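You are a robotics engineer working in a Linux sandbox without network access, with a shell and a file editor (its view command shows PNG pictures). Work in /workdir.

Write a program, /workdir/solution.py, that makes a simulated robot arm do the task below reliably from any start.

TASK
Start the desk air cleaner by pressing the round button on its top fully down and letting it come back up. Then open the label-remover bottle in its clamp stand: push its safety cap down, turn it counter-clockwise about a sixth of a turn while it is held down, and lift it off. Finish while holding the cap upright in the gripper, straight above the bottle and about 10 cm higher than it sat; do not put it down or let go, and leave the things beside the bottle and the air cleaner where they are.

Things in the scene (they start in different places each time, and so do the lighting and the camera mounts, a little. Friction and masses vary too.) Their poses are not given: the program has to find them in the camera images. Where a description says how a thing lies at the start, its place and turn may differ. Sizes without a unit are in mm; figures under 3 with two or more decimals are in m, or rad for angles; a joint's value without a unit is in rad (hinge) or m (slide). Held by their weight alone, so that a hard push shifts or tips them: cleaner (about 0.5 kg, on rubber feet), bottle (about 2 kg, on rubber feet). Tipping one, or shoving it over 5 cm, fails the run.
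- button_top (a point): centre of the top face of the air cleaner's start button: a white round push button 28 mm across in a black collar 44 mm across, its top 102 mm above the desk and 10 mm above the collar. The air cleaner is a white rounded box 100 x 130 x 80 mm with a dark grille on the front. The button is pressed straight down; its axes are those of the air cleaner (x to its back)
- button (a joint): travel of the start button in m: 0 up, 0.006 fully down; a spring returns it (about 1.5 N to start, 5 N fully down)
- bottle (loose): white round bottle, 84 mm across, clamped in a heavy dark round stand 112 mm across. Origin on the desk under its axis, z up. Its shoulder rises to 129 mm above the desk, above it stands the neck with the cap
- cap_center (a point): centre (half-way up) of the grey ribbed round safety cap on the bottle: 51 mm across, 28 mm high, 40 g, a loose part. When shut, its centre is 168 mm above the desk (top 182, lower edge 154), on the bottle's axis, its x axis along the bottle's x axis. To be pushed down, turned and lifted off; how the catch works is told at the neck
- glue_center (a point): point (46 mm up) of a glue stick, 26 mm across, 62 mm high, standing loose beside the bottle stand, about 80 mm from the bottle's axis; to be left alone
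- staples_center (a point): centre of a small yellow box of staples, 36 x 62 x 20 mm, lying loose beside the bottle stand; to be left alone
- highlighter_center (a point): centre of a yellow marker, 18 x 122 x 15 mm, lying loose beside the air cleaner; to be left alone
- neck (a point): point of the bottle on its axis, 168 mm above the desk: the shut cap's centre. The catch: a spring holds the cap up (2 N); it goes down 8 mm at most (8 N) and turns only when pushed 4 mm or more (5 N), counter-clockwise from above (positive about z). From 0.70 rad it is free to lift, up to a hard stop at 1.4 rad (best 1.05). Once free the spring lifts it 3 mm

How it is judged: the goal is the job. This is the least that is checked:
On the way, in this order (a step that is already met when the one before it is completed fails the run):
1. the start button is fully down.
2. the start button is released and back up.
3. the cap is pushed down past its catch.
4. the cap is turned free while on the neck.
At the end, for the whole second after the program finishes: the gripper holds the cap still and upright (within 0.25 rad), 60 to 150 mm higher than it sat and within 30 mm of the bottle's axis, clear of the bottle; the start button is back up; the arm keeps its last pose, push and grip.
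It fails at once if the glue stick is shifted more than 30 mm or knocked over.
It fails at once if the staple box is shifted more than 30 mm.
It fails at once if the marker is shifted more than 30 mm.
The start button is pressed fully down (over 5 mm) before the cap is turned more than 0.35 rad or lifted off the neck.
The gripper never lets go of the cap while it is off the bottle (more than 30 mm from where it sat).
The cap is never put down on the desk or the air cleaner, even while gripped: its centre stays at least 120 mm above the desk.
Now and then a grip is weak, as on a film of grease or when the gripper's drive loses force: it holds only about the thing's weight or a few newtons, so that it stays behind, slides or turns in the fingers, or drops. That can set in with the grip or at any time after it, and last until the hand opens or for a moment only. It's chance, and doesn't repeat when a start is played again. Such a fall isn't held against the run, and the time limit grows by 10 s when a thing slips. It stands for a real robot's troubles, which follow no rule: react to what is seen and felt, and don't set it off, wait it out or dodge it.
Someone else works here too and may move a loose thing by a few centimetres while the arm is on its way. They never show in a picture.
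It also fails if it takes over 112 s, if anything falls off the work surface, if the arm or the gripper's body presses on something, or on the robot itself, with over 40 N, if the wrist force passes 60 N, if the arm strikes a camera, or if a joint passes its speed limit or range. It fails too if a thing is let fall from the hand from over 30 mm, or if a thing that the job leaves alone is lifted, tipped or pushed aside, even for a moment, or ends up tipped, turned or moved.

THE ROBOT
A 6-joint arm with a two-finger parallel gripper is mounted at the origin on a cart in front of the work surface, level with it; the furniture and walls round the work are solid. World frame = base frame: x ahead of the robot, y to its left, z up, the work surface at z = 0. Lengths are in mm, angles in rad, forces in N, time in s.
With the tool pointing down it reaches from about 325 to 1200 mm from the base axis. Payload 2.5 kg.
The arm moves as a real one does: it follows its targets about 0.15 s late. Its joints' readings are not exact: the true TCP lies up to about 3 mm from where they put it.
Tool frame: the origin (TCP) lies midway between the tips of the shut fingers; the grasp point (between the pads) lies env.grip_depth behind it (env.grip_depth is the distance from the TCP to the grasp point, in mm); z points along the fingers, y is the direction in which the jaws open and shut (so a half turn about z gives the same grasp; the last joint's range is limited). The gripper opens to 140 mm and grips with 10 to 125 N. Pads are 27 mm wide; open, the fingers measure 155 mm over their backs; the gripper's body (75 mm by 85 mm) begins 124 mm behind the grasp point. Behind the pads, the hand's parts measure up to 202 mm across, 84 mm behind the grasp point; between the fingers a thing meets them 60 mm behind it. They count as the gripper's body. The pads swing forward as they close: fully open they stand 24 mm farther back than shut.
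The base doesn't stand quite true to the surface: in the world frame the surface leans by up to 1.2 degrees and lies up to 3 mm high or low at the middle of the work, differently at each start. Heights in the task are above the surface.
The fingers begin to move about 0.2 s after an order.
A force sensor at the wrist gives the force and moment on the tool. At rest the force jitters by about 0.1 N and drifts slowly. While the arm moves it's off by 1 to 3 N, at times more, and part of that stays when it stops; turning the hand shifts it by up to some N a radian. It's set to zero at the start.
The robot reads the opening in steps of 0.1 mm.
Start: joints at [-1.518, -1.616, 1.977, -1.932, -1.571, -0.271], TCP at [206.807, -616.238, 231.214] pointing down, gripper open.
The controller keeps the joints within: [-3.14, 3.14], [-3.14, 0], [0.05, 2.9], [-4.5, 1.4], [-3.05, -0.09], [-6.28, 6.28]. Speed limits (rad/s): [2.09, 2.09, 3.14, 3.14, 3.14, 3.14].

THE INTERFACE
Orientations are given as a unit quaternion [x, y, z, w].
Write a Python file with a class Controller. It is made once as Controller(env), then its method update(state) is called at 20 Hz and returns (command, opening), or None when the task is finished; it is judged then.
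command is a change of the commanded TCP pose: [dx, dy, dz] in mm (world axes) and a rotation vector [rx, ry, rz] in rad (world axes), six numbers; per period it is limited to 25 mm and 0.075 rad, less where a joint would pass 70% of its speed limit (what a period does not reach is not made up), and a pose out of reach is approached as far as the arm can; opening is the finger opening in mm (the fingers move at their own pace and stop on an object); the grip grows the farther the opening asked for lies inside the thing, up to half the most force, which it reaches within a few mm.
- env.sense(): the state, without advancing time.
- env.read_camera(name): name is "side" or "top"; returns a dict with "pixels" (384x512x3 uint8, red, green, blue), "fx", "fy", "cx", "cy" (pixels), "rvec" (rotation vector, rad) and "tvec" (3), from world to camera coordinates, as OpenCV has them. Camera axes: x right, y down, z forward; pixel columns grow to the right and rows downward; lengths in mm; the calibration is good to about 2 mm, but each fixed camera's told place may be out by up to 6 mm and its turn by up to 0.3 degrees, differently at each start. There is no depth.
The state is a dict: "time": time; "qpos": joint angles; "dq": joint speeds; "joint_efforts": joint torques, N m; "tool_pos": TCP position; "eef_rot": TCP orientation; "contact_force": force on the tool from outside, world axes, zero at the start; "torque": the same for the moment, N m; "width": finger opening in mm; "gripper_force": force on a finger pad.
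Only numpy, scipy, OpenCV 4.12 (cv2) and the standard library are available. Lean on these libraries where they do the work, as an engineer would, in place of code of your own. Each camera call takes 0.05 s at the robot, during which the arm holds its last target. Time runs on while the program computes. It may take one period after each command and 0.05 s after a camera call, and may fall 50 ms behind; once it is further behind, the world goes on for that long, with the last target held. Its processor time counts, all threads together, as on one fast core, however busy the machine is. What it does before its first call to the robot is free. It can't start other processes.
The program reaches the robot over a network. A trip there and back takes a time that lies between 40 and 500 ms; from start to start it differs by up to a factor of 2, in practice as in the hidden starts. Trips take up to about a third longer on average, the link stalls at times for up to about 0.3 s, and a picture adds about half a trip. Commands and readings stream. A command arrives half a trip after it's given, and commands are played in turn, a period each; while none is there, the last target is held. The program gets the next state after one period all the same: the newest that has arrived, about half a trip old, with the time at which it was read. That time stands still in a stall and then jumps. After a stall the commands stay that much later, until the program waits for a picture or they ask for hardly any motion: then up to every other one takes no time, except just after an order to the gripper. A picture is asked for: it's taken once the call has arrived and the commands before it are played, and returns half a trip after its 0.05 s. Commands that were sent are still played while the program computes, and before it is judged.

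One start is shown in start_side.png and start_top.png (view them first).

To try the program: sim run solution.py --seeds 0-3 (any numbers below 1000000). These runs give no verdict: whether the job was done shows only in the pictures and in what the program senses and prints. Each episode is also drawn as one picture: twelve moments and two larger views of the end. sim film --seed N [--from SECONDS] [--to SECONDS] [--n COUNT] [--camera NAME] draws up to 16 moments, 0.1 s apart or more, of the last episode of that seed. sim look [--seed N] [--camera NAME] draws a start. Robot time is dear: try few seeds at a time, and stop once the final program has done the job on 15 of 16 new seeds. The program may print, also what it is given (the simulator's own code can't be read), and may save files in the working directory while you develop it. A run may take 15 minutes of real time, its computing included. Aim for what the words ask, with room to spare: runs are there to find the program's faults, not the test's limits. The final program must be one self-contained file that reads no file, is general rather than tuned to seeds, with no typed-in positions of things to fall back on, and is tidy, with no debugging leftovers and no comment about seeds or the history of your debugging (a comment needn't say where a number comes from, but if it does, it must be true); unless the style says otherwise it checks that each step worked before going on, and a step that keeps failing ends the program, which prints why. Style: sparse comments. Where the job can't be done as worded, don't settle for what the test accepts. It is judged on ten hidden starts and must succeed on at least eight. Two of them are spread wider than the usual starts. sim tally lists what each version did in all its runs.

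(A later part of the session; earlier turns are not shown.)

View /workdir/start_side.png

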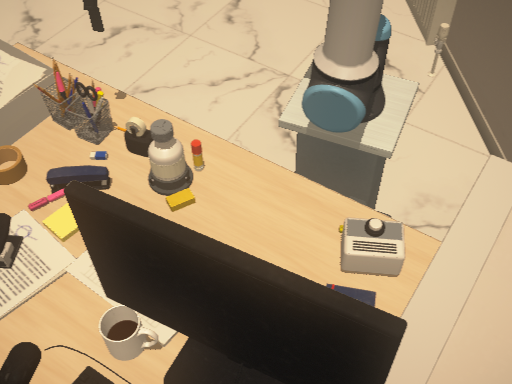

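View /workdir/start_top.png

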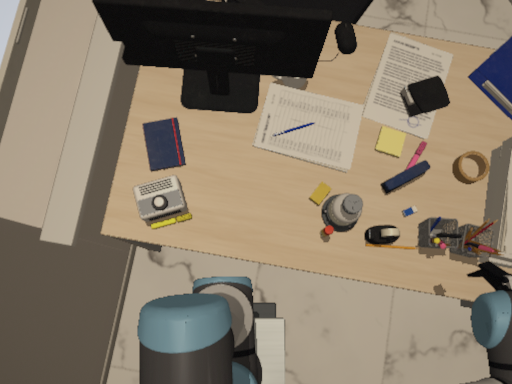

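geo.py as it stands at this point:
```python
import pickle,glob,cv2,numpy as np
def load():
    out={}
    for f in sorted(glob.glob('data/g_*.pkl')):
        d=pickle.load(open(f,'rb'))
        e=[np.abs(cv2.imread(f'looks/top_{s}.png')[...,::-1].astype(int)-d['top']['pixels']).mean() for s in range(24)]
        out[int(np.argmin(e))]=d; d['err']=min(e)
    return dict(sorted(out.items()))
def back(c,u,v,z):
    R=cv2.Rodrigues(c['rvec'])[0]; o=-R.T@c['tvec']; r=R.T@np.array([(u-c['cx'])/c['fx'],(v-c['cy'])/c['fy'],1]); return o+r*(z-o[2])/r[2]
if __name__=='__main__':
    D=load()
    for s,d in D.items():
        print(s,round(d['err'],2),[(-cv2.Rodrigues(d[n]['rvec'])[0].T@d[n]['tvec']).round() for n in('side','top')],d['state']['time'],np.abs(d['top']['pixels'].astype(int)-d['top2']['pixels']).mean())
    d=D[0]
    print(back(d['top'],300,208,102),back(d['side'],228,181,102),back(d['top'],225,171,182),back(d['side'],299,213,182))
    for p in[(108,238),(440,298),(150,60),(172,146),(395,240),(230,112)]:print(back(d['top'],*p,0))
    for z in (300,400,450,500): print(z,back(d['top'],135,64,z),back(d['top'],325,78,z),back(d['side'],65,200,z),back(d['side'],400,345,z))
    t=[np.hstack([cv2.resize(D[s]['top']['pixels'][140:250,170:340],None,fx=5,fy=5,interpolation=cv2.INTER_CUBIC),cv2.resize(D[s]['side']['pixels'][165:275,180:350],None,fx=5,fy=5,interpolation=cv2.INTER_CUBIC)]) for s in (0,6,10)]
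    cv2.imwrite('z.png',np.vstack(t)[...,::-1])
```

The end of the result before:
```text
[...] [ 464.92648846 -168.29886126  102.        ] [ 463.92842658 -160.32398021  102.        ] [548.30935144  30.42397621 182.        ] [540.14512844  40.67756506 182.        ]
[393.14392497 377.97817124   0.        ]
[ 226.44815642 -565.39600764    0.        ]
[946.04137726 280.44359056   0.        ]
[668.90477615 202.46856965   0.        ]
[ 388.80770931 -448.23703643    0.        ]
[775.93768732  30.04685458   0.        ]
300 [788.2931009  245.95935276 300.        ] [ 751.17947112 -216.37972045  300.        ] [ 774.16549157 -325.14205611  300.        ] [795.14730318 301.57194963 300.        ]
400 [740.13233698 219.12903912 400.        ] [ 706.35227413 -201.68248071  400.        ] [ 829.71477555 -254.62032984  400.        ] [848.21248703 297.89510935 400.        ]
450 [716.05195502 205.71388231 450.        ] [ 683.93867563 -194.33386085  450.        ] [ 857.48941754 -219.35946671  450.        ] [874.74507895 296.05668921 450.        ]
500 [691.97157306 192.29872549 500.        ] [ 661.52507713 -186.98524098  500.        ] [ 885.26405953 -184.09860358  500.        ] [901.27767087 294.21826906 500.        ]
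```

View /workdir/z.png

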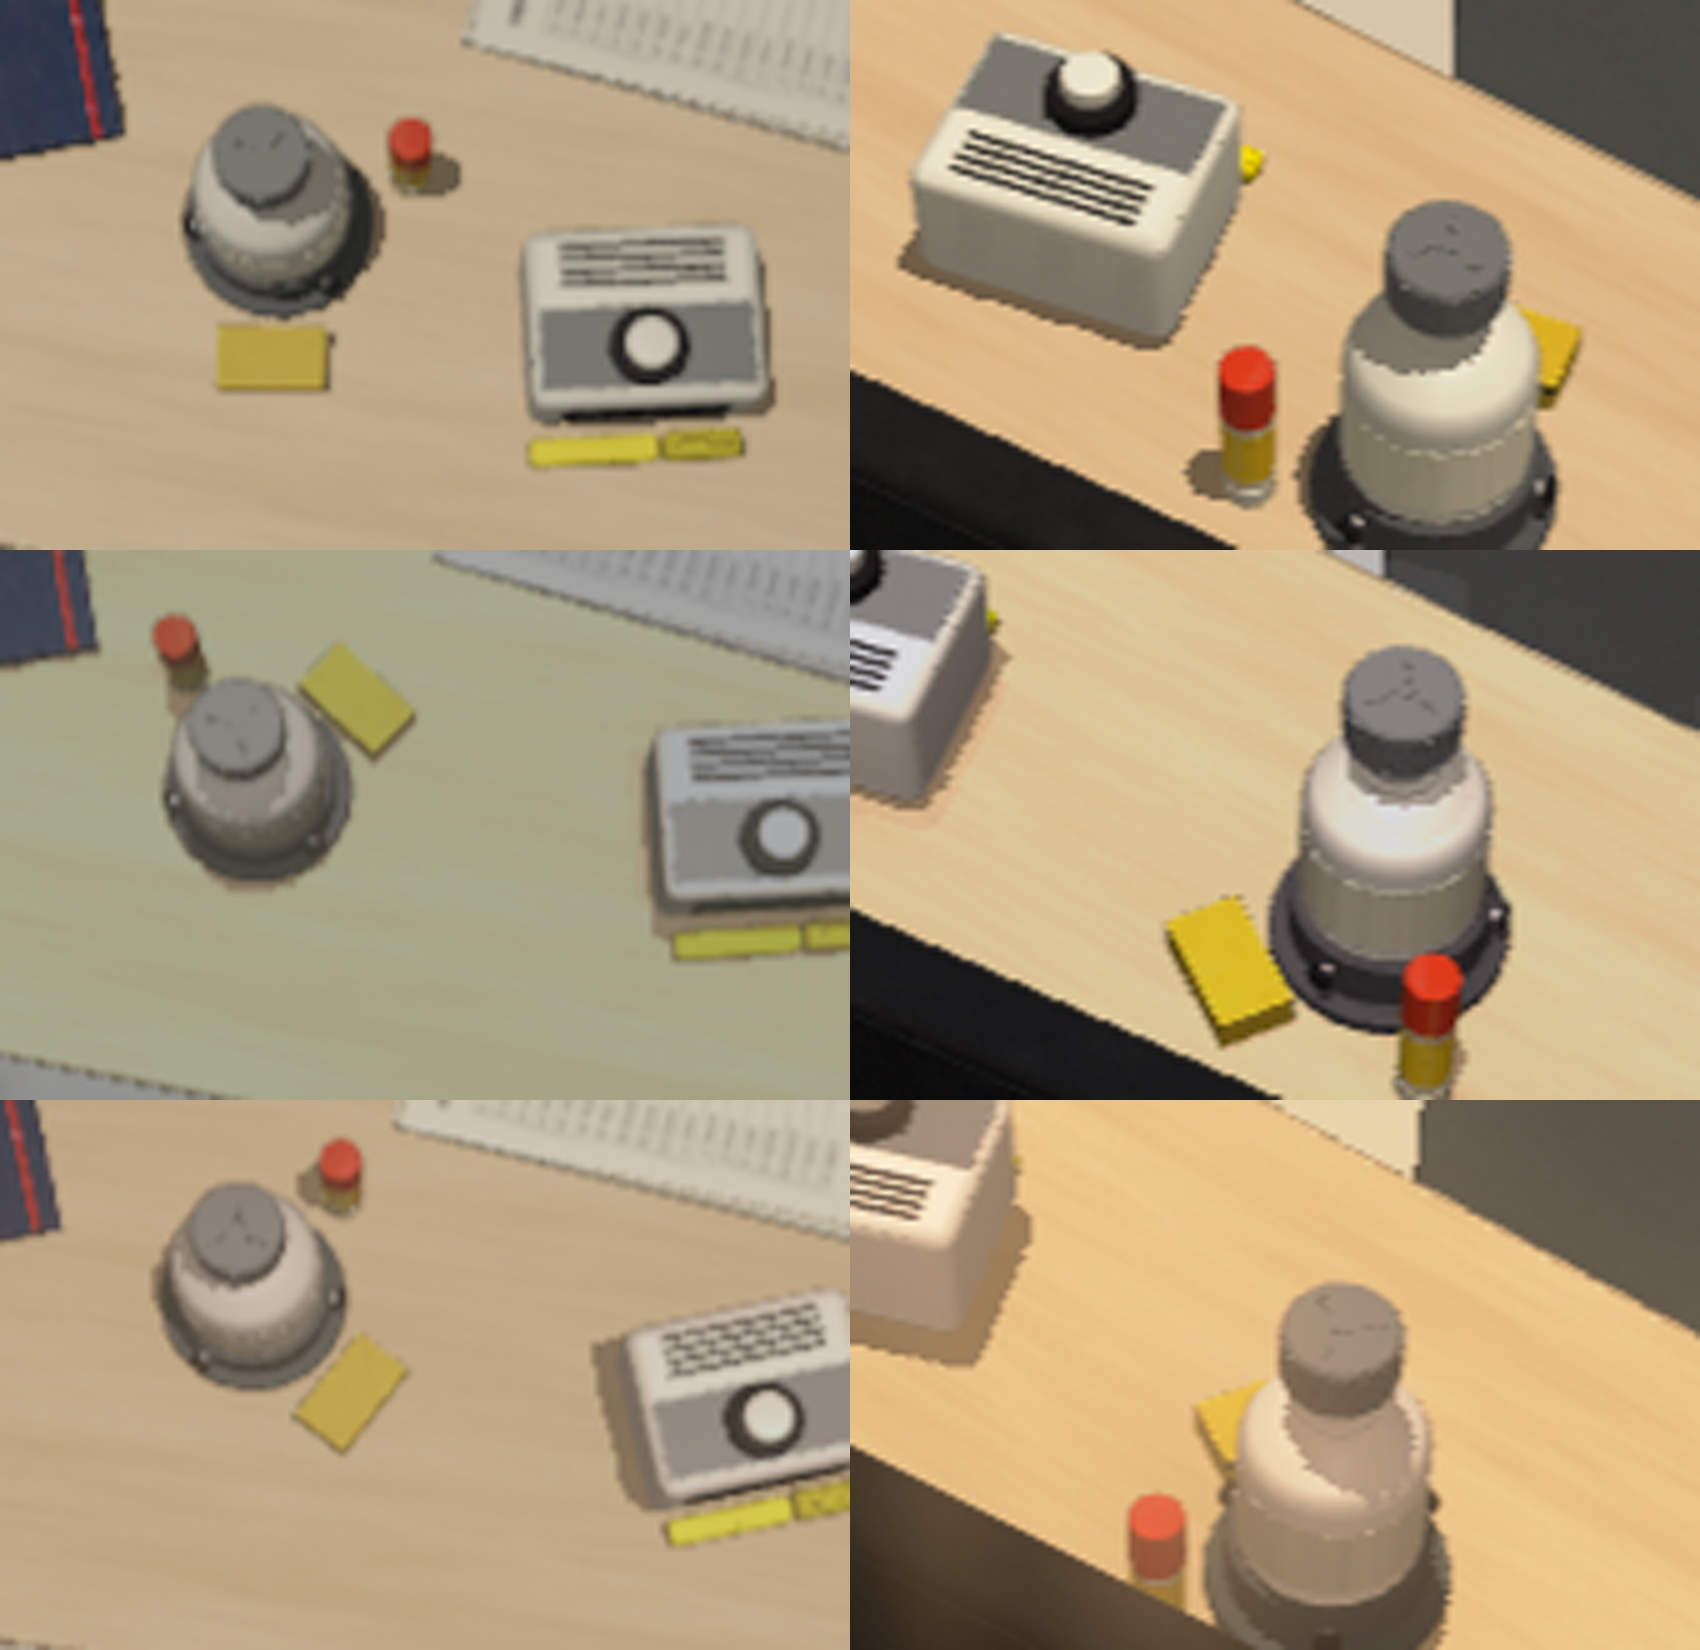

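```bash
cd /workdir; cat > vis.py <<'E'
import cv2
import numpy as np
from scipy import ndimage

# Round things as stacks of cones, bottom first: (z0, r0, z1, r1, side shade, top shade).
BUTTON = dict(z=102.0, ground=0.5, margin=4.0, rim=[(102, 14)],
              parts=[(82, 22, 92, 22, 0.05, 0.08), (92, 14, 102, 14, 0.7, 1.0)])
CAP_PART = (154, 25.5, 182, 25.5, 0.25, 0.45)
BOTTLE = dict(z=182.0, ground=0.8, margin=6.0, rim=[(182, 25.5), (154, 25.5)],
              parts=[(0, 56, 10, 56, 0.15, 0.22), (10, 47, 30, 47, 0.12, 0.2),
                     (30, 42, 105, 42, 0.55, 0.9), (105, 42, 120, 35, 0.85, 0.9),
                     (120, 35, 129, 21, 0.85, 0.85), (129, 20, 154, 20, 0.6, 0.6), CAP_PART])
PX = 2.0


class View:
    def __init__(self, shot):
        self.rgb = shot["pixels"].astype(np.float32)
        self.grey = cv2.cvtColor(self.rgb, cv2.COLOR_RGB2GRAY)
        R = cv2.Rodrigues(np.asarray(shot["rvec"], float))[0]
        t = np.asarray(shot["tvec"], float).ravel()
        K = np.array([[shot["fx"], 0, shot["cx"]], [0, shot["fy"], shot["cy"]], [0, 0, 1]])
        self.P = K @ np.column_stack([R, t])
        self.eye = -R.T @ t

    def plan(self, image, corner, shape, z, px):
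        """The image as it falls on the level plane at z; rows run along x, columns along y."""
        A = np.array([[0, px, corner[0]], [px, 0, corner[1]], [0, 0, z], [0, 0, 1]])
        return cv2.warpPerspective(image, self.P @ A, (int(shape[1]), int(shape[0])),
                                   flags=cv2.INTER_LINEAR | cv2.WARP_INVERSE_MAP,
                                   borderMode=cv2.BORDER_REPLICATE)

    def circle(self, xy, z, r, plane):
        k = (self.eye[2] - plane) / (self.eye[2] - z)
        return (self.eye[:2] - xy) * (1 - k), r * k

    def template(self, model, xy):
        discs = []
        for z0, r0, z1, r1, side, top in model["parts"]:
            for s in np.linspace(0, 1, int((z1 - z0) / 4) + 2):
                discs.append((*self.circle(xy, z0 + s * (z1 - z0), r0 + s * (r1 - r0), model["z"]),
                              top if s == 1 else side))
        pad = model["margin"] + PX
        lo = np.floor((np.min([c - r for c, r, _ in discs], 0) - pad) / PX) * PX
        hi = np.max([c + r for c, r, _ in discs], 0) + pad
        shape = np.ceil((hi - lo) / PX).astype(int)
        image = np.full(shape, model["ground"], np.float32)
        mask = np.zeros(shape, np.uint8)
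        for c, r, shade in discs:
            centre = tuple(int(v) for v in np.round((c - lo)[::-1] / PX * 16))
            cv2.circle(image, centre, int(r / PX * 16), shade, -1, shift=4)
            cv2.circle(mask, centre, int((r + model["margin"]) / PX * 16), 1, -1, shift=4)
        return cv2.GaussianBlur(image, (0, 0), 0.8), mask, lo

    def match(self, model, corner, shape, tile=40):
        out = np.zeros(shape, np.float32)
        for i in range(0, shape[0], tile):
            for j in range(0, shape[1], tile):
                part = out[i:i + tile, j:j + tile]
                origin = corner + PX * np.array([i, j])
                image, mask, lo = self.template(model, origin + PX * np.array(part.shape) / 2)
                plan = self.plan(self.grey, origin + lo, np.add(part.shape, image.shape) - 1, model["z"], PX)
                part[:] = cv2.matchTemplate(plan, image, cv2.TM_CCOEFF_NORMED, mask=mask)
        return np.where(np.abs(out) <= 1, out, 0)

    def outline(self, model, xy, reach=7.0):
        px, half = 0.5, 70.0
        n = int(2 * half / px)
        plan = cv2.GaussianBlur(self.plan(self.rgb, xy - half, (n, n), model["z"], px), (0, 0), 1.5)
        grad = np.stack([cv2.Sobel(plan, -1, 0, 1), cv2.Sobel(plan, -1, 1, 0)], -1) / (8 * px)
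        size = np.sqrt((grad ** 2).sum((2, 3), keepdims=True))
        grad = grad / (size + 8.0)
        k = int(reach / px)
        score, count = np.zeros((2 * k + 1, 2 * k + 1)), 0
        towards = self.eye[:2] - xy
        for index, (z, r) in enumerate(model["rim"]):
            c, r = self.circle(xy, z, r, model["z"])
            for a in np.linspace(0, 2 * np.pi, 48, endpoint=False):
                normal = np.array([np.cos(a), np.sin(a)])
                if index and normal @ towards < 0:
                    continue
                i, j = np.round((c + r * normal + half) / px).astype(int)
                score += np.linalg.norm(grad[i - k:i + k + 1, j - k:j + k + 1] @ normal, axis=-1)
                count += 1
        best = np.unravel_index(np.argmax(score), score.shape)
        return xy + (np.array(best) - k) * px, score[best] / count


def peak(score, corner):
    best = np.unravel_index(np.argmax(score), score.shape)
    return corner + PX * np.array(best), float(score[best])
E
cat > t1.py <<'E'
from geo import *; from vis import *; import time
D=load(); rows=[]
for s in range(24):
    d=D.get(s)
    if d is None:
        d={n:dict(D[0][n],pixels=cv2.imread(f'looks/{n}_{s}.png')[...,::-1].copy()) for n in('side','top')}
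    V=[View(d[n]) for n in('side','top')]
    corner=np.array([260.,-520]); shape=(240,480); t=time.process_time(); line=f'{s:2d}'; crops=[]
    for m in (BUTTON,BOTTLE):
        r=[]
        for v in V:
            sc=v.match(m,corner,shape); p,a=peak(sc,corner)
            ij=((p-corner)/PX).astype(int); s2=sc.copy(); s2[max(0,ij[0]-20):ij[0]+20,max(0,ij[1]-20):ij[1]+20]=0
            q,e=v.outline(m,p); r.append(q)
            line+=f' | {a:.2f}/{s2.max():.2f} e{e:.2f} {np.round(q-p,1)}'
            c=v.plan(v.rgb,q-60,(160,160),m['z'],.75).astype(np.uint8)
            for z,rr in m['rim']:
                cc,rr=v.circle(q,z,rr,m['z']); cv2.circle(c,tuple(int(x) for x in (cc[::-1]+60)/.75*16),int(rr/.75*16),(255,0,0),1,cv2.LINE_AA,4)
            crops.append(c)
        if s in D: line+=f' @{r[1]} d{r[0]-r[1]}'
    print(line,round(time.process_time()-t,2)); rows.append(np.hstack(crops))
cv2.imwrite('z.png',np.vstack([np.hstack(rows[i*3:i*3+3]) for i in range(8)])[...,::-1])
E
python3 t1.py
```

View /workdir/z.png

```text
 0 | 0.90/0.69 e0.77 [2.5 0.5] | 0.86/0.64 e0.86 [-0.5  0. ] @[ 465.5 -168. ] d[-5.   4.5] | 0.84/0.56 e0.69 [2.5 4.5] | 0.81/0.43 e0.64 [-0.5  4. ] @[551.5  40. ] d[-9.   2.5] 3.76
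 1 | 0.88/0.72 e0.81 [2.5 1. ] | 0.82/0.59 e0.85 [-0.5  0. ] @[471.5 172. ] d[ 7. -7.] | 0.75/0.55 e0.67 [-0.5  2.5] | 0.68/0.45 e0.65 [-4.   3.5] @[ 496.  -294.5] d[ 3.5 -9. ] 3.8
 2 | 0.87/0.71 e0.77 [3. 2.] | 0.85/0.64 e0.87 [-0.5  1. ] @[ 405.5 -273. ] d[15.5  9. ] | 0.82/0.54 e0.71 [ 1.5 -0.5] | 0.68/0.45 e0.64 [-3.5 -2.5] @[522.5 -22.5] d[7. 4.] 3.69
 3 | 0.83/0.73 e0.84 [3. 0.] | 0.80/0.65 e0.84 [-1.5  0.5] @[520.5  38.5] d[4.5 5.5] | 0.78/0.49 e0.65 [ 6.  -0.5] | 0.73/0.46 e0.61 [-2.5 -1. ] @[ 403.5 -189. ] d[6.5 4.5] 3.56
 4 | 0.86/0.75 e0.77 [2.  2.5] | 0.79/0.68 e0.86 [ 1.  -0.5] @[ 473.  -202.5] d[ 7. -5.] | 0.83/0.57 e0.69 [ 5.  -3.5] | 0.79/0.44 e0.70 [ 0.5 -2.5] @[542.5  47.5] d[ 4.5 -5. ] 3.15
 5 | 0.83/0.74 e0.84 [ 1.5 -0.5] | 0.79/0.60 e0.84 [-1.  -0.5] @[473.  249.5] d[-3.5  0. ] | 0.80/0.55 e0.65 [3.  1.5] | 0.73/0.48 e0.65 [-1.5 -3. ] @[ 454.5 -251. ] d[6.5 0.5] 3.32
 6 | 0.88/0.70 e0.77 [2.  1.5] | 0.81/0.65 e0.80 [-0.5 -0.5] @[ 479.5 -264.5] d[ 2.5 10. ] | 0.85/0.59 e0.73 [1.  4.5] | 0.70/0.44 e0.60 [-1.5  3.5] @[518.5  33.5] d[0.5 7. ] 3.78
 7 | 0.84/0.73 e0.81 [2.5 0. ] | 0.85/0.62 e0.84 [-0.5  0.5] @[451.5  30.5] d[-3.  -0.5] | 0.82/0.54 e0.71 [1. 0.] | 0.80/0.45 e0.67 [-1. -1.] @[ 473. -249.] d[0. 1.] 3.58
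 8 | 0.87/0.72 e0.77 [2. 2.] | 0.78/0.64 e0.85 [ 0.  -0.5] @[ 490.  -198.5] d[-2.  -5.5] | 0.79/0.65 e0.69 [-2.  2.] | 0.71/0.45 e0.64 [-5.5  3.5] @[502.5 101.5] d[-2.5 -5.5] 4.23
 9 | 0.86/0.72 e0.80 [4.  0.5] | 0.78/0.61 e0.85 [-0.5  0. ] @[455.5 140. ] d[-1.5  0.5] | 0.82/0.56 e0.67 [5.  1.5] | 0.62/0.44 e0.61 [0.5 1.5] @[530.5 -76.5] d[-1.5  2. ] 3.64
10 | 0.91/0.70 e0.76 [1.5 1.5] | 0.82/0.61 e0.85 [ 0.5 -1. ] @[ 458.5 -267. ] d[1.  4.5] | 0.77/0.53 e0.66 [4.5 1.5] | 0.88/0.43 e0.63 [1. 1.] @[555.  21.] d[-2.5  2.5] 3.31
11 | 0.91/0.74 e0.75 [4. 2.] | 0.86/0.68 e0.86 [-0.5  0. ] @[ 475.5 -246. ] d[18.5 -2. ] | 0.72/0.50 e0.45 [ 1.  -4.5] | 0.75/0.50 e0.68 [-2.5 -3. ] @[443.5  47. ] d[15.5 -3.5] 3.83
12 | 0.85/0.75 e0.82 [2.5 0. ] | 0.80/0.60 e0.86 [-0.5 -1. ] | 0.79/0.58 e0.70 [5. 6.] | 0.68/0.48 e0.64 [ 1.5 -1.5] 3.71
13 | 0.89/0.72 e0.80 [1.5 1.5] | 0.85/0.64 e0.84 [1. 1.] | 0.77/0.53 e0.70 [-3. -2.] | 0.85/0.45 e0.65 [-1.   1.5] 3.21
14 | 0.91/0.82 e0.85 [2. 0.] | 0.85/0.60 e0.87 [ 1.5 -1. ] | 0.78/0.62 e0.67 [5. 4.] | 0.77/0.47 e0.62 [-4.   0.5] 3.57
15 | 0.84/0.72 e0.78 [3.5 2.5] | 0.79/0.67 e0.80 [0.5 0. ] | 0.85/0.57 e0.73 [ 0. -2.] | 0.79/0.44 e0.64 [ 1. -1.] 3.5
16 | 0.83/0.77 e0.82 [3.5 1.5] | 0.76/0.60 e0.85 [-0.5  0.5] | 0.82/0.54 e0.66 [ 4.  -1.5] | 0.69/0.42 e0.67 [2.5 1. ] 3.58
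17 | 0.91/0.73 e0.71 [2. 2.] | 0.88/0.62 e0.81 [-1.  0.] | 0.82/0.54 e0.63 [ 1. -2.] | 0.71/0.45 e0.53 [0. 2.] 2.96
18 | 0.84/0.72 e0.86 [2.5 0. ] | 0.76/0.61 e0.85 [-1.5 -0.5] | 0.76/0.60 e0.65 [7. 2.] | 0.81/0.42 e0.65 [-4.   2.5] 3.08
19 | 0.89/0.71 e0.80 [3.  0.5] | 0.79/0.59 e0.83 [0.5 0.5] | 0.75/0.54 e0.67 [3.  1.5] | 0.74/0.45 e0.63 [ 2.5 -1.5] 3.01
20 | 0.91/0.83 e0.85 [1.5 0. ] | 0.85/0.72 e0.85 [-0.5 -0.5] | 0.69/0.52 e0.70 [ 7. -2.] | 0.62/0.40 e0.57 [-6.5 -3. ] 3.03
21 | 0.84/0.69 e0.81 [2. 1.] | 0.81/0.56 e0.83 [0.5 0. ] | 0.71/0.57 e0.74 [1.5 1. ] | 0.65/0.46 e0.60 [ 0.5 -4.5] 3.12
22 | 0.85/0.72 e0.80 [2. 0.] | 0.79/0.62 e0.85 [-0.5  0. ] | 0.86/0.57 e0.67 [-1.  -1.5] | 0.80/0.44 e0.67 [ 0.5 -1. ] 3.06
23 | 0.89/0.67 e0.75 [ 2. -1.] | 0.84/0.73 e0.86 [-0.5  1.5] | 0.69/0.54 e0.46 [7. 1.] | 0.74/0.42 e0.62 [-3.5 -1.5] 3.11
```

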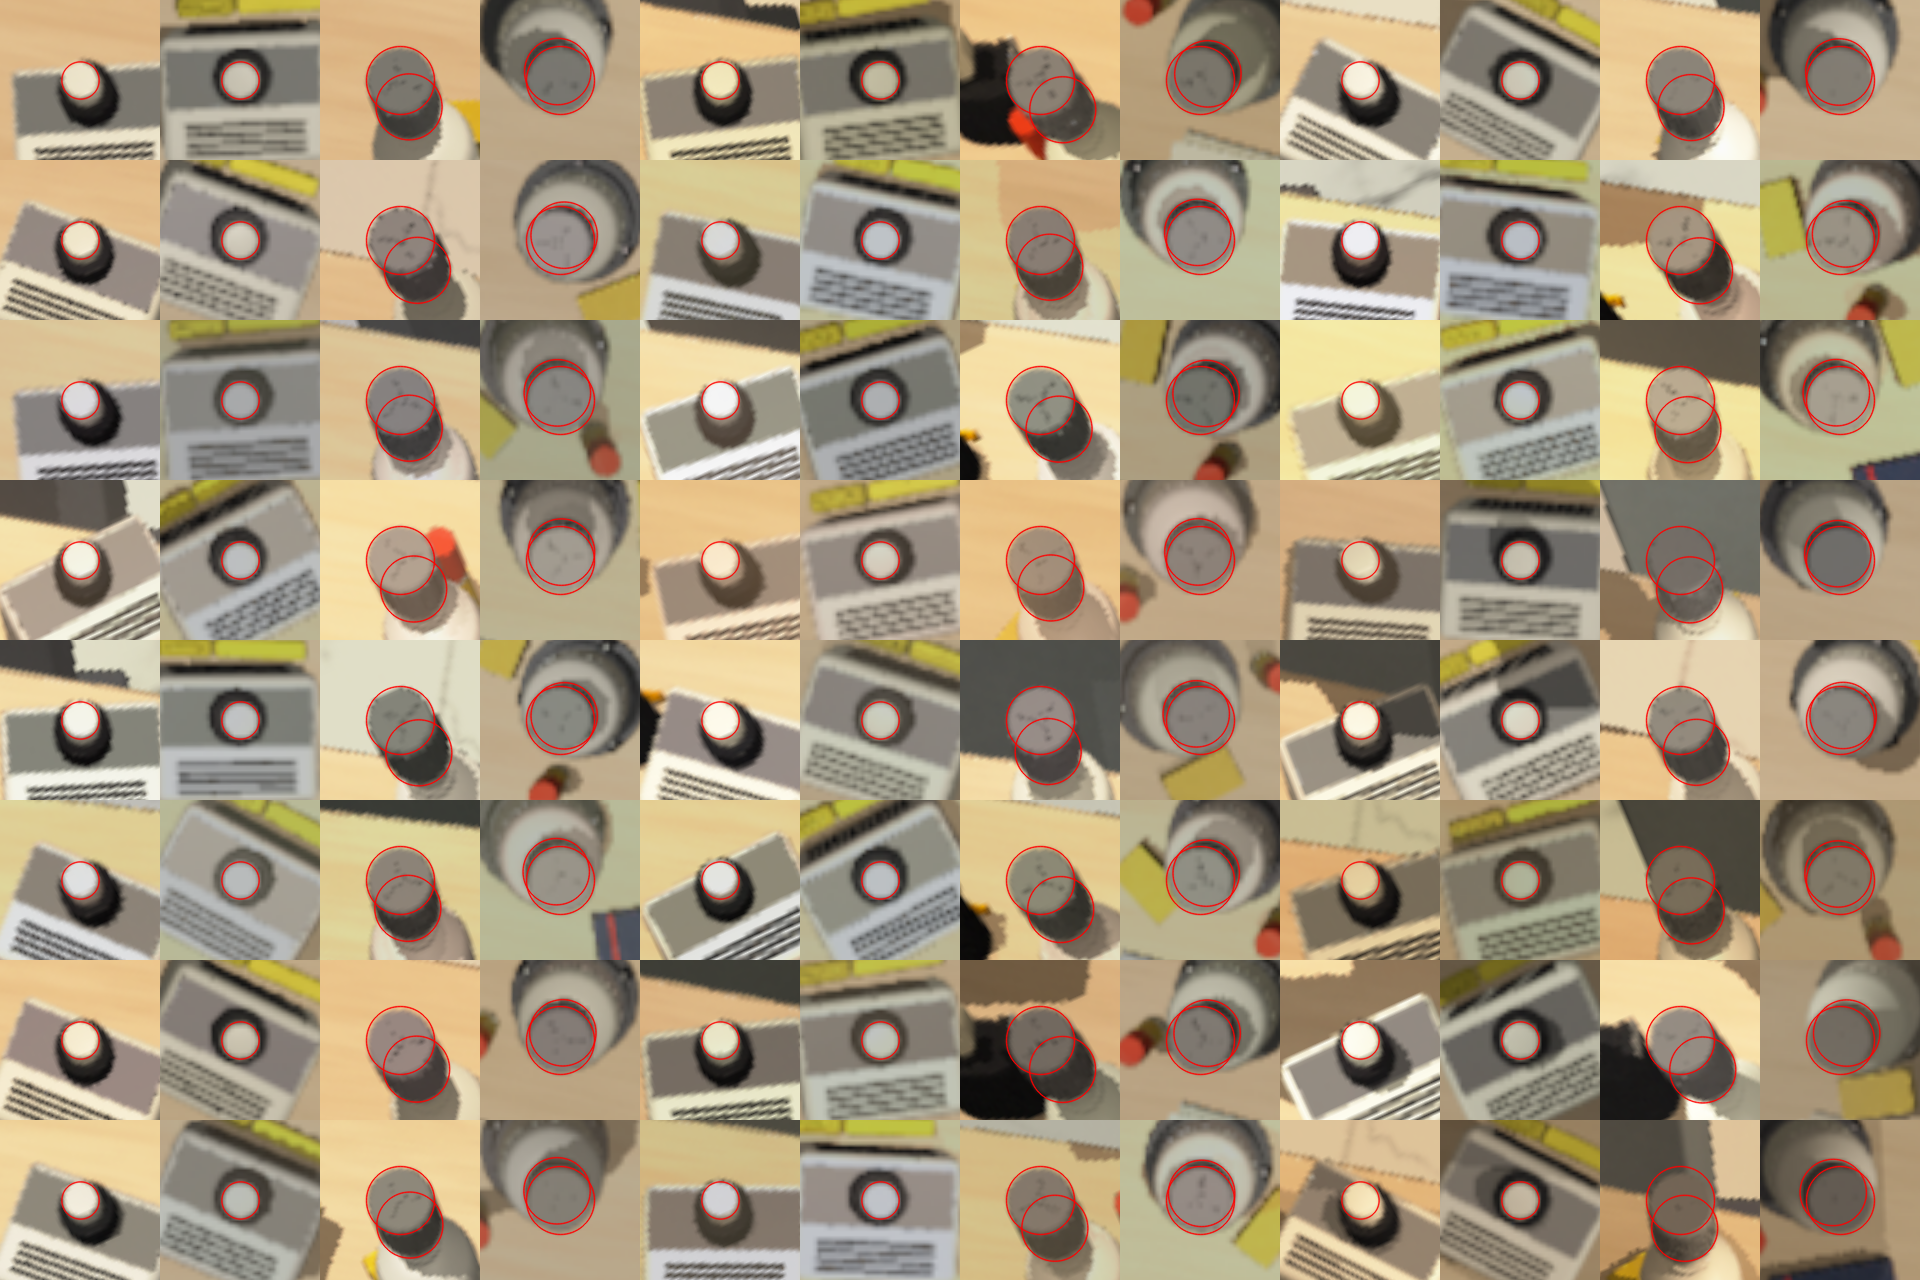

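```bash
cd /workdir; cat > exp_body.py <<'E'
import pickle,os,time
class Controller:
    def __init__(s,env):
        s.env=env; s.s=env.sense(); s.pos=np.array(s.s['tool_pos']); q=s.s['eef_rot']; s.yaw=2*np.arctan2(q[1],q[0]); s.open=140.; s.log=[]; s.tag=''; s.shots={}
        s.g=s.run(); s.sent=(s.pos.copy(),s.yaw)
    def update(s,st):
        s.s=st
        s.log.append((s.tag,st,s.pos.copy(),s.yaw,s.open))
        try: next(s.g)
        except StopIteration:
            pickle.dump((s.log,s.shots),open('exp.pkl','wb')); return None
        c=np.r_[s.pos-s.sent[0],0,0,s.yaw-s.sent[1]]; s.sent=(s.pos.copy(),s.yaw); return c,s.open
    def wait(s,t):
        for _ in range(int(t*20)): yield
    def move(s,p,yaw=None,v=200,w=.8,after=1.2):
        p0,y0=s.pos.copy(),s.yaw; p=np.array(p,float); yaw=y0 if yaw is None else yaw
        n=int(max(np.linalg.norm(p-p0)/v,abs(yaw-y0)/w)*1.5*20)+2
        for i in range(1,n+1):
            u=i/n;u=u*u*(3-2*u); s.pos=p0+u*(p-p0); s.yaw=y0+u*(yaw-y0); yield
        yield from s.wait(after)
    def shot(s,k): s.shots[k]={n:s.env.read_camera(n) for n in('side','top')}
    def run(s):
        s.shot('0'); V=[View(s.shots['0'][n]) for n in('side','top')]; c=np.array([300.,-420]); P=[]
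        for m in (BUTTON,BOTTLE):
            r=[v.outline(m,peak(v.match(m,c,(180,400),tile=60),c)[0])[0] for v in V]; P.append(.4*r[0]+.6*r[1]); print(r)
        b,k=P; s.open=0; s.tag='go'
        yield from s.move([*s.pos[:2],320],after=0)
        yield from s.move([*b,320],yaw=0.3,after=0)
        yield from s.move([*b,150]); s.shot('b')
        yield from s.move([*b,116],v=60); s.tag='press'; f0=s.s['contact_force'][2]
        while s.s['contact_force'][2]-f0<7 and s.pos[2]>84: s.pos=s.pos-[0,0,.1]; yield
        yield from s.wait(1.5); s.tag='up'
        yield from s.move([*b,130],v=40); s.open=90
        yield from s.move([*b,260],after=0)
        yield from s.move([*k,260],after=0)
        yield from s.move([*k,215]); s.shot('k')
        yield from s.move([*k,153],v=60); s.shot('k2')
        for a in (0,1):
            s.tag='probe%d'%a; f0=s.s['contact_force'].copy(); ax=np.array([np.sin(s.yaw),-np.cos(s.yaw),0]); s.open=78
            yield from s.wait(1)
            while abs((s.s['contact_force']-f0)@ax)<1 and s.s['width']>50 and s.s['gripper_force']<3: s.open-=.2; yield
            w=s.s['width']; f=(s.s['contact_force']-f0)@ax; print('contact',w,f,s.s['gripper_force'])
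            yield from s.wait(1); s.open=80; yield from s.wait(.8); s.tag='mv'
            yield from s.move(s.pos-np.sign(f)*ax*max(0,w-51)/2,yaw=s.yaw-(1.57 if a==0 else 0))
        s.tag='grip'
        for o in np.arange(60,42,-.3): s.open=o; yield
        yield from s.wait(1.5); s.tag='push'; z=s.pos[2]; f0=s.s['contact_force'][2]
        while s.s['contact_force'][2]-f0<12 and s.pos[2]>z-7.5: s.pos=s.pos-[0,0,.1]; yield
        yield from s.wait(1.2); s.tag='turn'
        yield from s.move(s.pos,yaw=s.yaw+1.05,w=.5); s.tag='lift'
        while s.s['contact_force'][2]-f0>-7 and s.pos[2]<z+14: s.pos=s.pos+[0,0,.2]; yield
        yield from s.wait(1); s.tag='lift2'
        if s.pos[2]>=z+14: yield from s.move([*s.pos[:2],z+100],v=80)
        s.shot('end')
E
cat vis.py exp_body.py > exp.py; sim run exp.py --seeds 0; python3 -c "import matplotlib; print('mpl')"
```

```text
seed 0: ran (91.57 s, 1.01 s of it while the program computed)
  peaks (forces smoothed over 0.04 s; joint_speed as a share of its limit): {'wrist_N': 43.72, 'joint_speed': 0.25}
  printed:
    [array([ 460.5, -163.5]), array([ 465.5, -168. ])]
    [array([542.5,  42.5]), array([551.5,  40. ])]
    contact 52.272 1.0432497614179577 0.5303520678717177
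    contact 51.183 0.7820068040355888 4.32414430368226
seed 0 drawn, picture: /workdir/pics/film_13_0.png
1 run
Traceback (most recent call last):
  File "<string>", line 1, in <module>
    import matplotlib; print('mpl')
    ^^^^^^^^^^^^^^^^^
ModuleNotFoundError: No module named 'matplotlib'
```

```bash
cd /workdir; cat > show.py <<'E'
import pickle,sys,numpy as np
log=pickle.load(open(sys.argv[1],'rb'))[0]
tags=sys.argv[3:]; n=int(sys.argv[2])
for i,(tag,s,p,y,o) in enumerate(log):
    if (not tags or tag in tags) and i%n==0:
        q=s['eef_rot'];f=lambda a,k:' '.join(f'{x:{k}}' for x in a)
        print(f"{tag:7s}{s['time']:6.2f} z{p[2]:6.1f} p {f(s['tool_pos'],'6.1f')} y{(2*np.arctan2(q[1],q[0])+np.pi)%(2*np.pi)-np.pi:5.2f} F {f(s['contact_force'],'5.1f')} T {f(s['torque'],'5.2f')} o{o:5.1f} w{s['width']:5.1f} g{s['gripper_force']:5.1f}")
E
python3 show.py exp.pkl 14 go; python3 show.py exp.pkl 4 press up | head -130
```

```bash
cd /workdir; python3 show.py exp.pkl 5 probe0 probe1 mv grip push turn lift lift2
```

View /workdir/pics/film_13_0.png

```text
go       3.22 z 318.9 p  206.8 -616.1  232.3 y-1.25 F  -0.0  -0.2  -0.7 T  0.00  0.00  0.00 o  0.0 w140.0 g  0.0
go       3.89 z 320.0 p  206.8 -616.5  315.9 y-1.25 F   0.0   0.1   0.6 T -0.00  0.00  0.00 o  0.0 w  0.0 g  0.0
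go       4.53 z 320.0 p  221.3 -590.8  320.0 y-1.16 F  -0.7   0.3  -0.2 T -0.03  0.04 -0.01 o  0.0 w  0.0 g  0.0
go       5.33 z 320.0 p  267.9 -509.4  320.0 y-0.88 F  -3.1  -0.1  -1.0 T -0.02  0.12  0.01 o  0.0 w  0.0 g  0.0
go       6.02 z 320.0 p  332.0 -397.3  320.1 y-0.49 F  -5.3  -0.7   0.3 T -0.02  0.18  0.03 o  0.0 w  0.0 g  0.0
go       6.62 z 320.0 p  389.6 -296.3  320.0 y-0.15 F  -7.3  -2.5   0.1 T -0.08  0.23  0.05 o  0.0 w  0.0 g  0.0
go       7.38 z 309.9 p  445.1 -198.6  320.0 y 0.19 F  -7.9  -4.4   0.1 T -0.12  0.25  0.07 o  0.0 w  0.0 g  0.0
go       8.09 z 194.1 p  463.5 -166.4  317.7 y 0.30 F  -8.2  -5.0   0.8 T -0.16  0.27  0.08 o  0.0 w  0.0 g  0.0
go       8.68 z 150.0 p  463.7 -166.4  239.9 y 0.30 F  -7.9  -5.8  -0.4 T -0.18  0.27  0.08 o  0.0 w  0.0 g  0.0
go       9.52 z 150.0 p  463.5 -166.2  150.1 y 0.30 F  -8.2  -5.4  -0.3 T -0.18  0.27  0.08 o  0.0 w  0.0 g  0.0
go      11.95 z 134.3 p  463.5 -166.2  150.0 y 0.30 F  -8.2  -5.5  -0.2 T -0.18  0.27  0.08 o  0.0 w  0.0 g  0.0
go      12.65 z 116.0 p  463.5 -166.2  135.3 y 0.30 F  -8.2  -5.2  -0.3 T -0.17  0.29  0.08 o  0.0 w  0.0 g  0.0
go      13.28 z 116.0 p  463.5 -166.2  116.2 y 0.30 F  -8.3  -5.4  -0.2 T -0.18  0.28  0.08 o  0.0 w  0.0 g  0.0
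press   13.85 z 115.6 p  463.5 -166.2  116.0 y 0.30 F  -8.4  -5.4   0.0 T -0.18  0.28  0.08 o  0.0 w  0.0 g  0.0
press   14.03 z 115.2 p  463.5 -166.2  116.0 y 0.30 F  -8.5  -5.4   0.1 T -0.17  0.29  0.08 o  0.0 w  0.0 g  0.0
press   14.24 z 114.8 p  463.5 -166.2  116.0 y 0.30 F  -8.4  -5.4   0.1 T -0.17  0.28  0.08 o  0.0 w  0.0 g  0.0
press   14.46 z 114.4 p  463.5 -166.2  115.8 y 0.30 F  -8.4  -5.5   0.0 T -0.18  0.28  0.08 o  0.0 w  0.0 g  0.0
press   14.65 z 114.0 p  463.5 -166.2  115.4 y 0.30 F  -8.4  -5.6  -0.0 T -0.18  0.29  0.08 o  0.0 w  0.0 g  0.0
press   14.74 z 113.6 p  463.5 -166.2  115.2 y 0.30 F  -8.4  -5.5  -0.1 T -0.18  0.28  0.09 o  0.0 w  0.0 g  0.0
press   15.03 z 113.2 p  463.5 -166.2  114.7 y 0.30 F  -8.4  -5.5  -0.0 T -0.18  0.28  0.09 o  0.0 w  0.0 g  0.0
press   15.26 z 112.8 p  463.5 -166.2  114.2 y 0.30 F  -8.4  -5.5   0.1 T -0.18  0.28  0.08 o  0.0 w  0.0 g  0.0
press   15.45 z 112.4 p  463.5 -166.2  113.8 y 0.30 F  -8.3  -5.4   0.1 T -0.18  0.28  0.08 o  0.0 w  0.0 g  0.0
press   15.62 z 112.0 p  463.5 -166.2  113.5 y 0.30 F  -8.1  -5.5  -0.0 T -0.18  0.28  0.08 o  0.0 w  0.0 g  0.0
press   15.79 z 111.6 p  463.5 -166.2  113.1 y 0.30 F  -8.1  -5.4  -0.1 T -0.18  0.27  0.08 o  0.0 w  0.0 g  0.0
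press   16.00 z 111.2 p  463.5 -166.2  112.7 y 0.30 F  -8.2  -5.3   0.0 T -0.17  0.28  0.08 o  0.0 w  0.0 g  0.0
press   16.18 z 110.8 p  463.5 -166.2  112.4 y 0.30 F  -8.3  -5.3  -0.0 T -0.17  0.28  0.08 o  0.0 w  0.0 g  0.0
press   16.34 z 110.4 p  463.5 -166.2  112.0 y 0.30 F  -8.3  -5.4   0.1 T -0.17  0.28  0.08 o  0.0 w  0.0 g  0.0
press   16.66 z 110.0 p  463.5 -166.2  111.3 y 0.30 F  -8.3  -5.2   0.0 T -0.17  0.28  0.08 o  0.0 w  0.0 g  0.0
press   16.83 z 109.6 p  463.5 -166.2  111.1 y 0.30 F  -8.3  -5.2  -0.2 T -0.18  0.28  0.09 o  0.0 w  0.0 g  0.0
press   17.05 z 109.2 p  463.5 -166.2  110.7 y 0.30 F  -8.2  -5.4   0.1 T -0.18  0.27  0.09 o  0.0 w  0.0 g  0.0
press   17.24 z 108.8 p  463.5 -166.2  110.2 y 0.30 F  -8.2  -5.3   0.0 T -0.17  0.28  0.08 o  0.0 w  0.0 g  0.0
press   17.43 z 108.4 p  463.5 -166.2  109.8 y 0.30 F  -8.3  -5.5  -0.2 T -0.18  0.28  0.08 o  0.0 w  0.0 g  0.0
press   17.63 z 108.0 p  463.5 -166.2  109.5 y 0.30 F  -8.4  -5.5  -0.3 T -0.18  0.28  0.08 o  0.0 w  0.0 g  0.0
press   17.85 z 107.6 p  463.5 -166.2  109.0 y 0.30 F  -8.5  -5.3  -0.4 T -0.18  0.28  0.08 o  0.0 w  0.0 g  0.0
press   18.05 z 107.2 p  463.5 -166.2  108.7 y 0.30 F  -8.3  -5.4  -0.0 T -0.18  0.27  0.07 o  0.0 w  0.0 g  0.0
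press   18.25 z 106.8 p  463.5 -166.2  108.2 y 0.30 F  -8.5  -5.5  -0.1 T -0.17  0.28  0.08 o  0.0 w  0.0 g  0.0
press   18.38 z 106.4 p  463.5 -166.2  107.9 y 0.30 F  -8.3  -5.4  -0.0 T -0.18  0.27  0.08 o  0.0 w  0.0 g  0.0
press   18.61 z 106.0 p  463.5 -166.2  107.6 y 0.30 F  -8.3  -5.5  -0.0 T -0.18  0.27  0.08 o  0.0 w  0.0 g  0.0
press   18.84 z 105.6 p  463.5 -166.2  107.1 y 0.30 F  -8.4  -5.4  -0.2 T -0.18  0.28  0.08 o  0.0 w  0.0 g  0.0
press   19.06 z 105.2 p  463.5 -166.2  106.8 y 0.30 F  -8.2  -5.6   0.0 T -0.18  0.27  0.08 o  0.0 w  0.0 g  0.0
press   19.22 z 104.8 p  463.5 -166.2  106.5 y 0.30 F  -8.2  -5.3   0.0 T -0.17  0.27  0.08 o  0.0 w  0.0 g  0.0
press   19.36 z 104.4 p  463.5 -166.2  106.0 y 0.30 F  -8.4  -5.5  -0.4 T -0.18  0.28  0.08 o  0.0 w  0.0 g  0.0
press   19.64 z 104.0 p  463.5 -166.2  105.4 y 0.30 F  -8.1  -5.1   0.0 T -0.17  0.27  0.08 o  0.0 w  0.0 g  0.0
press   19.81 z 103.6 p  463.5 -166.2  105.0 y 0.30 F  -8.0  -5.3   0.0 T -0.17  0.27  0.08 o  0.0 w  0.0 g  0.0
press   20.02 z 103.2 p  463.5 -166.2  104.6 y 0.30 F  -8.2  -5.2   0.0 T -0.16  0.27  0.08 o  0.0 w  0.0 g  0.0
press   20.24 z 102.8 p  463.5 -166.2  104.2 y 0.30 F  -8.2  -5.2   0.1 T -0.16  0.28  0.08 o  0.0 w  0.0 g  0.0
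press   20.44 z 102.4 p  463.5 -166.2  103.8 y 0.30 F  -8.5  -4.8   1.5 T -0.02  0.43  0.08 o  0.0 w  0.0 g  0.7
press   20.66 z 102.0 p  463.5 -166.2  103.4 y 0.30 F  -8.5  -4.8   1.6 T  0.01  0.47  0.08 o  0.0 w  0.0 g  0.8
press   20.86 z 101.6 p  463.5 -166.2  103.0 y 0.30 F  -8.7  -4.8   2.0 T  0.06  0.50  0.08 o  0.0 w  0.0 g  0.9
press   21.00 z 101.2 p  463.5 -166.2  102.8 y 0.30 F  -8.9  -4.7   2.1 T  0.07  0.52  0.09 o  0.0 w  0.0 g  1.0
press   21.23 z 100.8 p  463.5 -166.2  102.4 y 0.30 F  -8.8  -4.6   2.4 T  0.11  0.56  0.09 o  0.0 w  0.0 g  1.1
press   21.43 z 100.4 p  463.6 -166.2  102.0 y 0.30 F  -9.1  -4.3   2.7 T  0.15  0.58  0.09 o  0.0 w  0.0 g  1.3
press   21.65 z 100.0 p  463.6 -166.2  101.5 y 0.30 F  -9.1  -4.0   2.7 T  0.19  0.62  0.09 o  0.0 w  0.0 g  1.4
press   21.84 z  99.6 p  463.6 -166.2  101.1 y 0.30 F  -9.1  -3.9   3.1 T  0.23  0.65  0.09 o  0.0 w  0.0 g  1.5
press   22.06 z  99.2 p  463.6 -166.2  100.7 y 0.30 F  -9.3  -3.9   3.4 T  0.26  0.69  0.09 o  0.0 w  0.0 g  1.6
press   22.15 z  98.8 p  463.6 -166.2  100.6 y 0.30 F  -9.5  -3.9   3.3 T  0.27  0.70  0.09 o  0.0 w  0.0 g  1.6
press   22.42 z  98.4 p  463.6 -166.2  100.0 y 0.30 F  -9.5  -3.7   3.7 T  0.33  0.74  0.09 o  0.0 w  0.0 g  1.8
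press   22.65 z  98.0 p  463.6 -166.2   99.7 y 0.30 F  -9.6  -3.8   3.9 T  0.36  0.76  0.09 o  0.0 w  0.0 g  1.9
press   22.84 z  97.6 p  463.6 -166.2   99.4 y 0.30 F  -9.5  -3.5   4.1 T  0.39  0.79  0.09 o  0.0 w  0.0 g  2.0
press   23.03 z  97.2 p  463.6 -166.2   98.8 y 0.30 F  -9.8  -3.7   4.4 T  0.42  0.81  0.10 o  0.0 w  0.0 g  2.2
press   23.23 z  96.8 p  463.6 -166.2   98.5 y 0.30 F  -9.9  -3.6   4.7 T  0.46  0.86  0.10 o  0.0 w  0.0 g  2.3
press   23.29 z  96.4 p  463.6 -166.2   98.4 y 0.30 F  -9.9  -3.4   4.7 T  0.47  0.87  0.10 o  0.0 w  0.0 g  2.3
press   23.52 z  96.0 p  463.6 -166.2   97.9 y 0.30 F -10.4  -3.0   6.4 T  0.62  1.02  0.10 o  0.0 w  0.0 g  3.1
press   23.85 z  95.9 p  463.7 -166.4   97.7 y 0.30 F -14.9   0.1  17.1 T  1.84  2.68  0.09 o  0.0 w  0.0 g  8.5
press   24.00 z  95.9 p  463.8 -166.4   97.5 y 0.30 F -18.2   2.4  24.8 T  2.69  3.84  0.09 o  0.0 w  0.0 g 12.4
press   24.06 z  95.9 p  463.9 -166.5   97.5 y 0.30 F -19.0   3.0  26.6 T  2.92  4.17  0.09 o  0.0 w  0.0 g 13.3
press   24.42 z  95.9 p  464.1 -166.6   97.2 y 0.30 F -23.9   6.5  38.5 T  4.21  6.02  0.07 o  0.0 w  0.0 g 19.1
press   24.62 z  95.9 p  464.1 -166.6   97.2 y 0.30 F -24.1   6.7  38.8 T  4.27  6.11  0.07 o  0.0 w  0.0 g 19.3
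press   24.86 z  95.9 p  464.1 -166.6   97.2 y 0.30 F -24.0   6.7  38.9 T  4.28  6.12  0.07 o  0.0 w  0.0 g 19.3
press   25.06 z  95.9 p  464.1 -166.6   97.2 y 0.30 F -24.1   6.6  38.9 T  4.27  6.11  0.07 o  0.0 w  0.0 g 19.3
up      25.26 z  96.0 p  464.1 -166.6   97.2 y 0.30 F -24.2   6.7  38.8 T  4.28  6.11  0.07 o  0.0 w  0.0 g 19.3
up      25.40 z  99.0 p  464.1 -166.6   97.2 y 0.30 F -24.1   6.6  38.8 T  4.27  6.12  0.08 o  0.0 w  0.0 g 19.3
up      25.66 z 104.7 p  464.1 -166.6   97.2 y 0.30 F -24.1   6.7  38.8 T  4.27  6.12  0.07 o  0.0 w  0.0 g 19.3
up      25.78 z 112.0 p  464.1 -166.6   97.2 y 0.30 F -24.1   6.7  38.9 T  4.28  6.12  0.08 o  0.0 w  0.0 g 19.3
up      26.04 z 119.4 p  463.7 -166.4   97.9 y 0.30 F -12.9  -1.9   9.4 T  1.18  1.96  0.10 o  0.0 w  0.0 g  4.5
up      26.17 z 125.7 p  463.6 -166.2   99.6 y 0.30 F  -9.8  -4.2   3.5 T  0.33  0.83  0.09 o  0.0 w  0.0 g  1.9
up      26.44 z 129.5 p  463.5 -166.2  104.0 y 0.30 F  -8.8  -5.4   0.9 T -0.05  0.44  0.09 o  0.0 w  0.0 g  0.6
up      26.66 z 130.0 p  463.5 -166.2  111.4 y 0.30 F  -8.4  -4.8  -0.0 T -0.17  0.28  0.09 o  0.0 w  0.0 g  0.0
up      26.77 z 130.0 p  463.5 -166.2  115.4 y 0.30 F  -8.2  -5.6  -0.3 T -0.18  0.28  0.08 o  0.0 w  0.0 g  0.0
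up      26.92 z 130.0 p  463.5 -166.2  120.7 y 0.30 F  -8.3  -5.2  -0.3 T -0.17  0.28  0.08 o  0.0 w  0.0 g  0.0
up      27.23 z 130.0 p  463.5 -166.2  128.7 y 0.30 F  -8.1  -5.1  -0.2 T -0.17  0.27  0.08 o  0.0 w  0.0 g  0.0
up      27.38 z 130.0 p  463.6 -166.2  129.8 y 0.30 F  -8.0  -5.3  -0.3 T -0.17  0.26  0.08 o  0.0 w  0.0 g  0.0
up      27.56 z 130.0 p  463.5 -166.2  130.0 y 0.30 F  -8.0  -5.3  -0.2 T -0.17  0.26  0.07 o  0.0 w  0.0 g  0.0
up      27.82 z 133.3 p  463.5 -166.2  130.0 y 0.30 F  -8.0  -5.2  -0.2 T -0.17  0.27  0.08 o 90.0 w  0.0 g  0.0
up      28.04 z 155.8 p  463.5 -166.2  130.0 y 0.30 F  -8.0  -5.2  -0.2 T -0.17  0.28  0.08 o 90.0 w  0.0 g  0.0
up      28.23 z 190.4 p  463.5 -166.2  130.0 y 0.30 F  -8.0  -5.2  -0.2 T -0.17  0.27  0.08 o 90.0 w  0.0 g  0.0
up      28.42 z 226.3 p  463.5 -166.2  130.4 y 0.30 F  -8.2  -5.2  -0.0 T -0.18  0.26  0.08 o 90.0 w  0.0 g  0.0
up      28.42 z 252.8 p  463.5 -166.2  130.4 y 0.30 F  -8.2  -5.2  -0.0 T -0.18  0.26  0.08 o 90.0 w  0.0 g  0.0
up      28.85 z 260.0 p  463.6 -166.3  169.2 y 0.30 F  -8.3  -5.8   1.4 T -0.17  0.28  0.08 o 90.0 w 89.1 g  0.0
up      29.06 z 260.0 p  463.4 -166.1  183.9 y 0.30 F  -8.3  -5.0  -1.5 T -0.16  0.29  0.08 o 90.0 w 90.0 g  0.0
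up      29.25 z 260.0 p  463.6 -166.3  213.0 y 0.30 F  -8.4  -5.6  -0.1 T -0.18  0.27  0.08 o 90.0 w 90.0 g  0.0
up      29.37 z 260.0 p  463.7 -166.4  231.9 y 0.30 F  -8.3  -5.7   0.6 T -0.17  0.27  0.08 o 90.0 w 90.0 g  0.0
up      29.64 z 260.0 p  463.8 -166.2  257.9 y 0.30 F  -8.2  -5.5  -0.2 T -0.22  0.29  0.08 o 90.0 w 90.0 g  0.0
up      29.82 z 260.0 p  465.8 -160.9  259.9 y 0.30 F  -8.4  -5.2   0.1 T -0.24  0.31  0.08 o 90.0 w 90.0 g  0.0
up      30.04 z 260.0 p  473.4 -142.1  260.0 y 0.30 F  -8.4  -6.2  -0.2 T -0.25  0.30  0.08 o 90.0 w 90.0 g  0.0
up      30.15 z 260.0 p  479.1 -128.3  260.0 y 0.30 F  -8.9  -5.8   0.2 T -0.22  0.29  0.08 o 90.0 w 90.0 g  0.0
up      30.45 z 260.0 p  498.7  -80.5  260.0 y 0.30 F  -8.4  -5.5  -0.4 T -0.18  0.28  0.08 o 90.0 w 90.0 g  0.0
up      30.62 z 253.0 p  511.2  -49.9  260.0 y 0.30 F  -9.0  -6.0  -0.7 T -0.17  0.28  0.09 o 90.0 w 90.0 g  0.0
up      30.86 z 222.0 p  527.0  -11.0  260.0 y 0.30 F  -8.6  -4.9   0.0 T -0.14  0.27  0.08 o 90.0 w 90.0 g  0.0
up      31.04 z 215.0 p  537.2   14.4  260.0 y 0.30 F  -8.1  -4.9  -0.5 T -0.12  0.25  0.08 o 90.0 w 90.0 g  0.0
up      31.21 z 215.0 p  543.9   31.0  260.0 y 0.30 F  -8.0  -4.9   0.1 T -0.10  0.25  0.08 o 90.0 w 90.0 g  0.0
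up      31.36 z 215.0 p  547.0   38.8  259.9 y 0.30 F  -8.2  -4.9   0.4 T -0.09  0.25  0.08 o 90.0 w 90.0 g  0.0
up      31.63 z 215.0 p  548.2   40.9  235.8 y 0.30 F  -8.2  -4.6   0.4 T -0.16  0.27  0.08 o 90.0 w 90.0 g  0.0
up      31.82 z 215.0 p  547.6   41.0  217.7 y 0.30 F  -8.0  -5.2  -0.6 T -0.16  0.29  0.08 o 90.0 w 90.0 g  0.0
up      32.00 z 215.0 p  547.8   41.0  215.2 y 0.30 F  -8.0  -5.3   0.0 T -0.16  0.27  0.07 o 90.0 w 90.0 g  0.0
up      34.12 z 214.3 p  547.9   41.0  215.0 y 0.30 F  -8.0  -5.3   0.2 T -0.16  0.27  0.08 o 90.0 w 90.0 g  0.0
up      34.27 z 209.6 p  547.9   41.0  215.0 y 0.30 F  -8.0  -5.3   0.2 T -0.17  0.28  0.08 o 90.0 w 90.0 g  0.0
up      34.61 z 201.4 p  547.9   41.0  215.0 y 0.30 F  -8.1  -5.3   0.2 T -0.16  0.28  0.08 o 90.0 w 90.0 g  0.0
up      34.76 z 191.0 p  547.9   41.0  215.0 y 0.30 F  -7.9  -5.3   0.2 T -0.16  0.28  0.08 o 90.0 w 90.0 g  0.0
up      34.92 z 179.8 p  547.9   41.0  214.8 y 0.30 F  -8.0  -5.3   0.3 T -0.17  0.27  0.07 o 90.0 w 90.0 g  0.0
up      35.17 z 169.1 p  548.0   41.0  210.4 y 0.30 F  -8.3  -5.5   0.2 T -0.17  0.28  0.08 o 90.0 w 90.0 g  0.0
up      35.36 z 160.2 p  548.0   41.0  203.6 y 0.30 F  -8.2  -5.5   0.5 T -0.17  0.27  0.08 o 90.0 w 90.0 g  0.0
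up      35.60 z 154.4 p  547.9   41.0  191.5 y 0.30 F  -8.4  -5.3   0.1 T -0.17  0.29  0.08 o 90.0 w 90.0 g  0.0
up      35.80 z 153.0 p  547.9   41.0  180.4 y 0.30 F  -8.3  -5.3  -0.1 T -0.17  0.29  0.08 o 90.0 w 90.0 g  0.0
up      35.89 z 153.0 p  547.9   41.0  175.4 y 0.30 F  -8.3  -5.4   0.3 T -0.17  0.27  0.08 o 90.0 w 90.0 g  0.0
up      36.09 z 153.0 p  547.9   41.0  165.3 y 0.30 F  -8.1  -5.2   0.1 T -0.16  0.28  0.08 o 90.0 w 90.0 g  0.0
up      36.41 z 153.0 p  547.9   41.0  154.8 y 0.30 F  -8.5  -5.1  -0.5 T -0.16  0.28  0.08 o 90.0 w 90.0 g  0.0
up      36.52 z 153.0 p  547.8   41.0  153.4 y 0.30 F  -8.2  -5.3  -0.1 T -0.16  0.28  0.08 o 90.0 w 90.0 g  0.0
up      36.78 z 153.0 p  547.9   41.0  153.0 y 0.30 F  -8.5  -5.2   0.1 T -0.16  0.29  0.08 o 90.0 w 90.0 g  0.0
```

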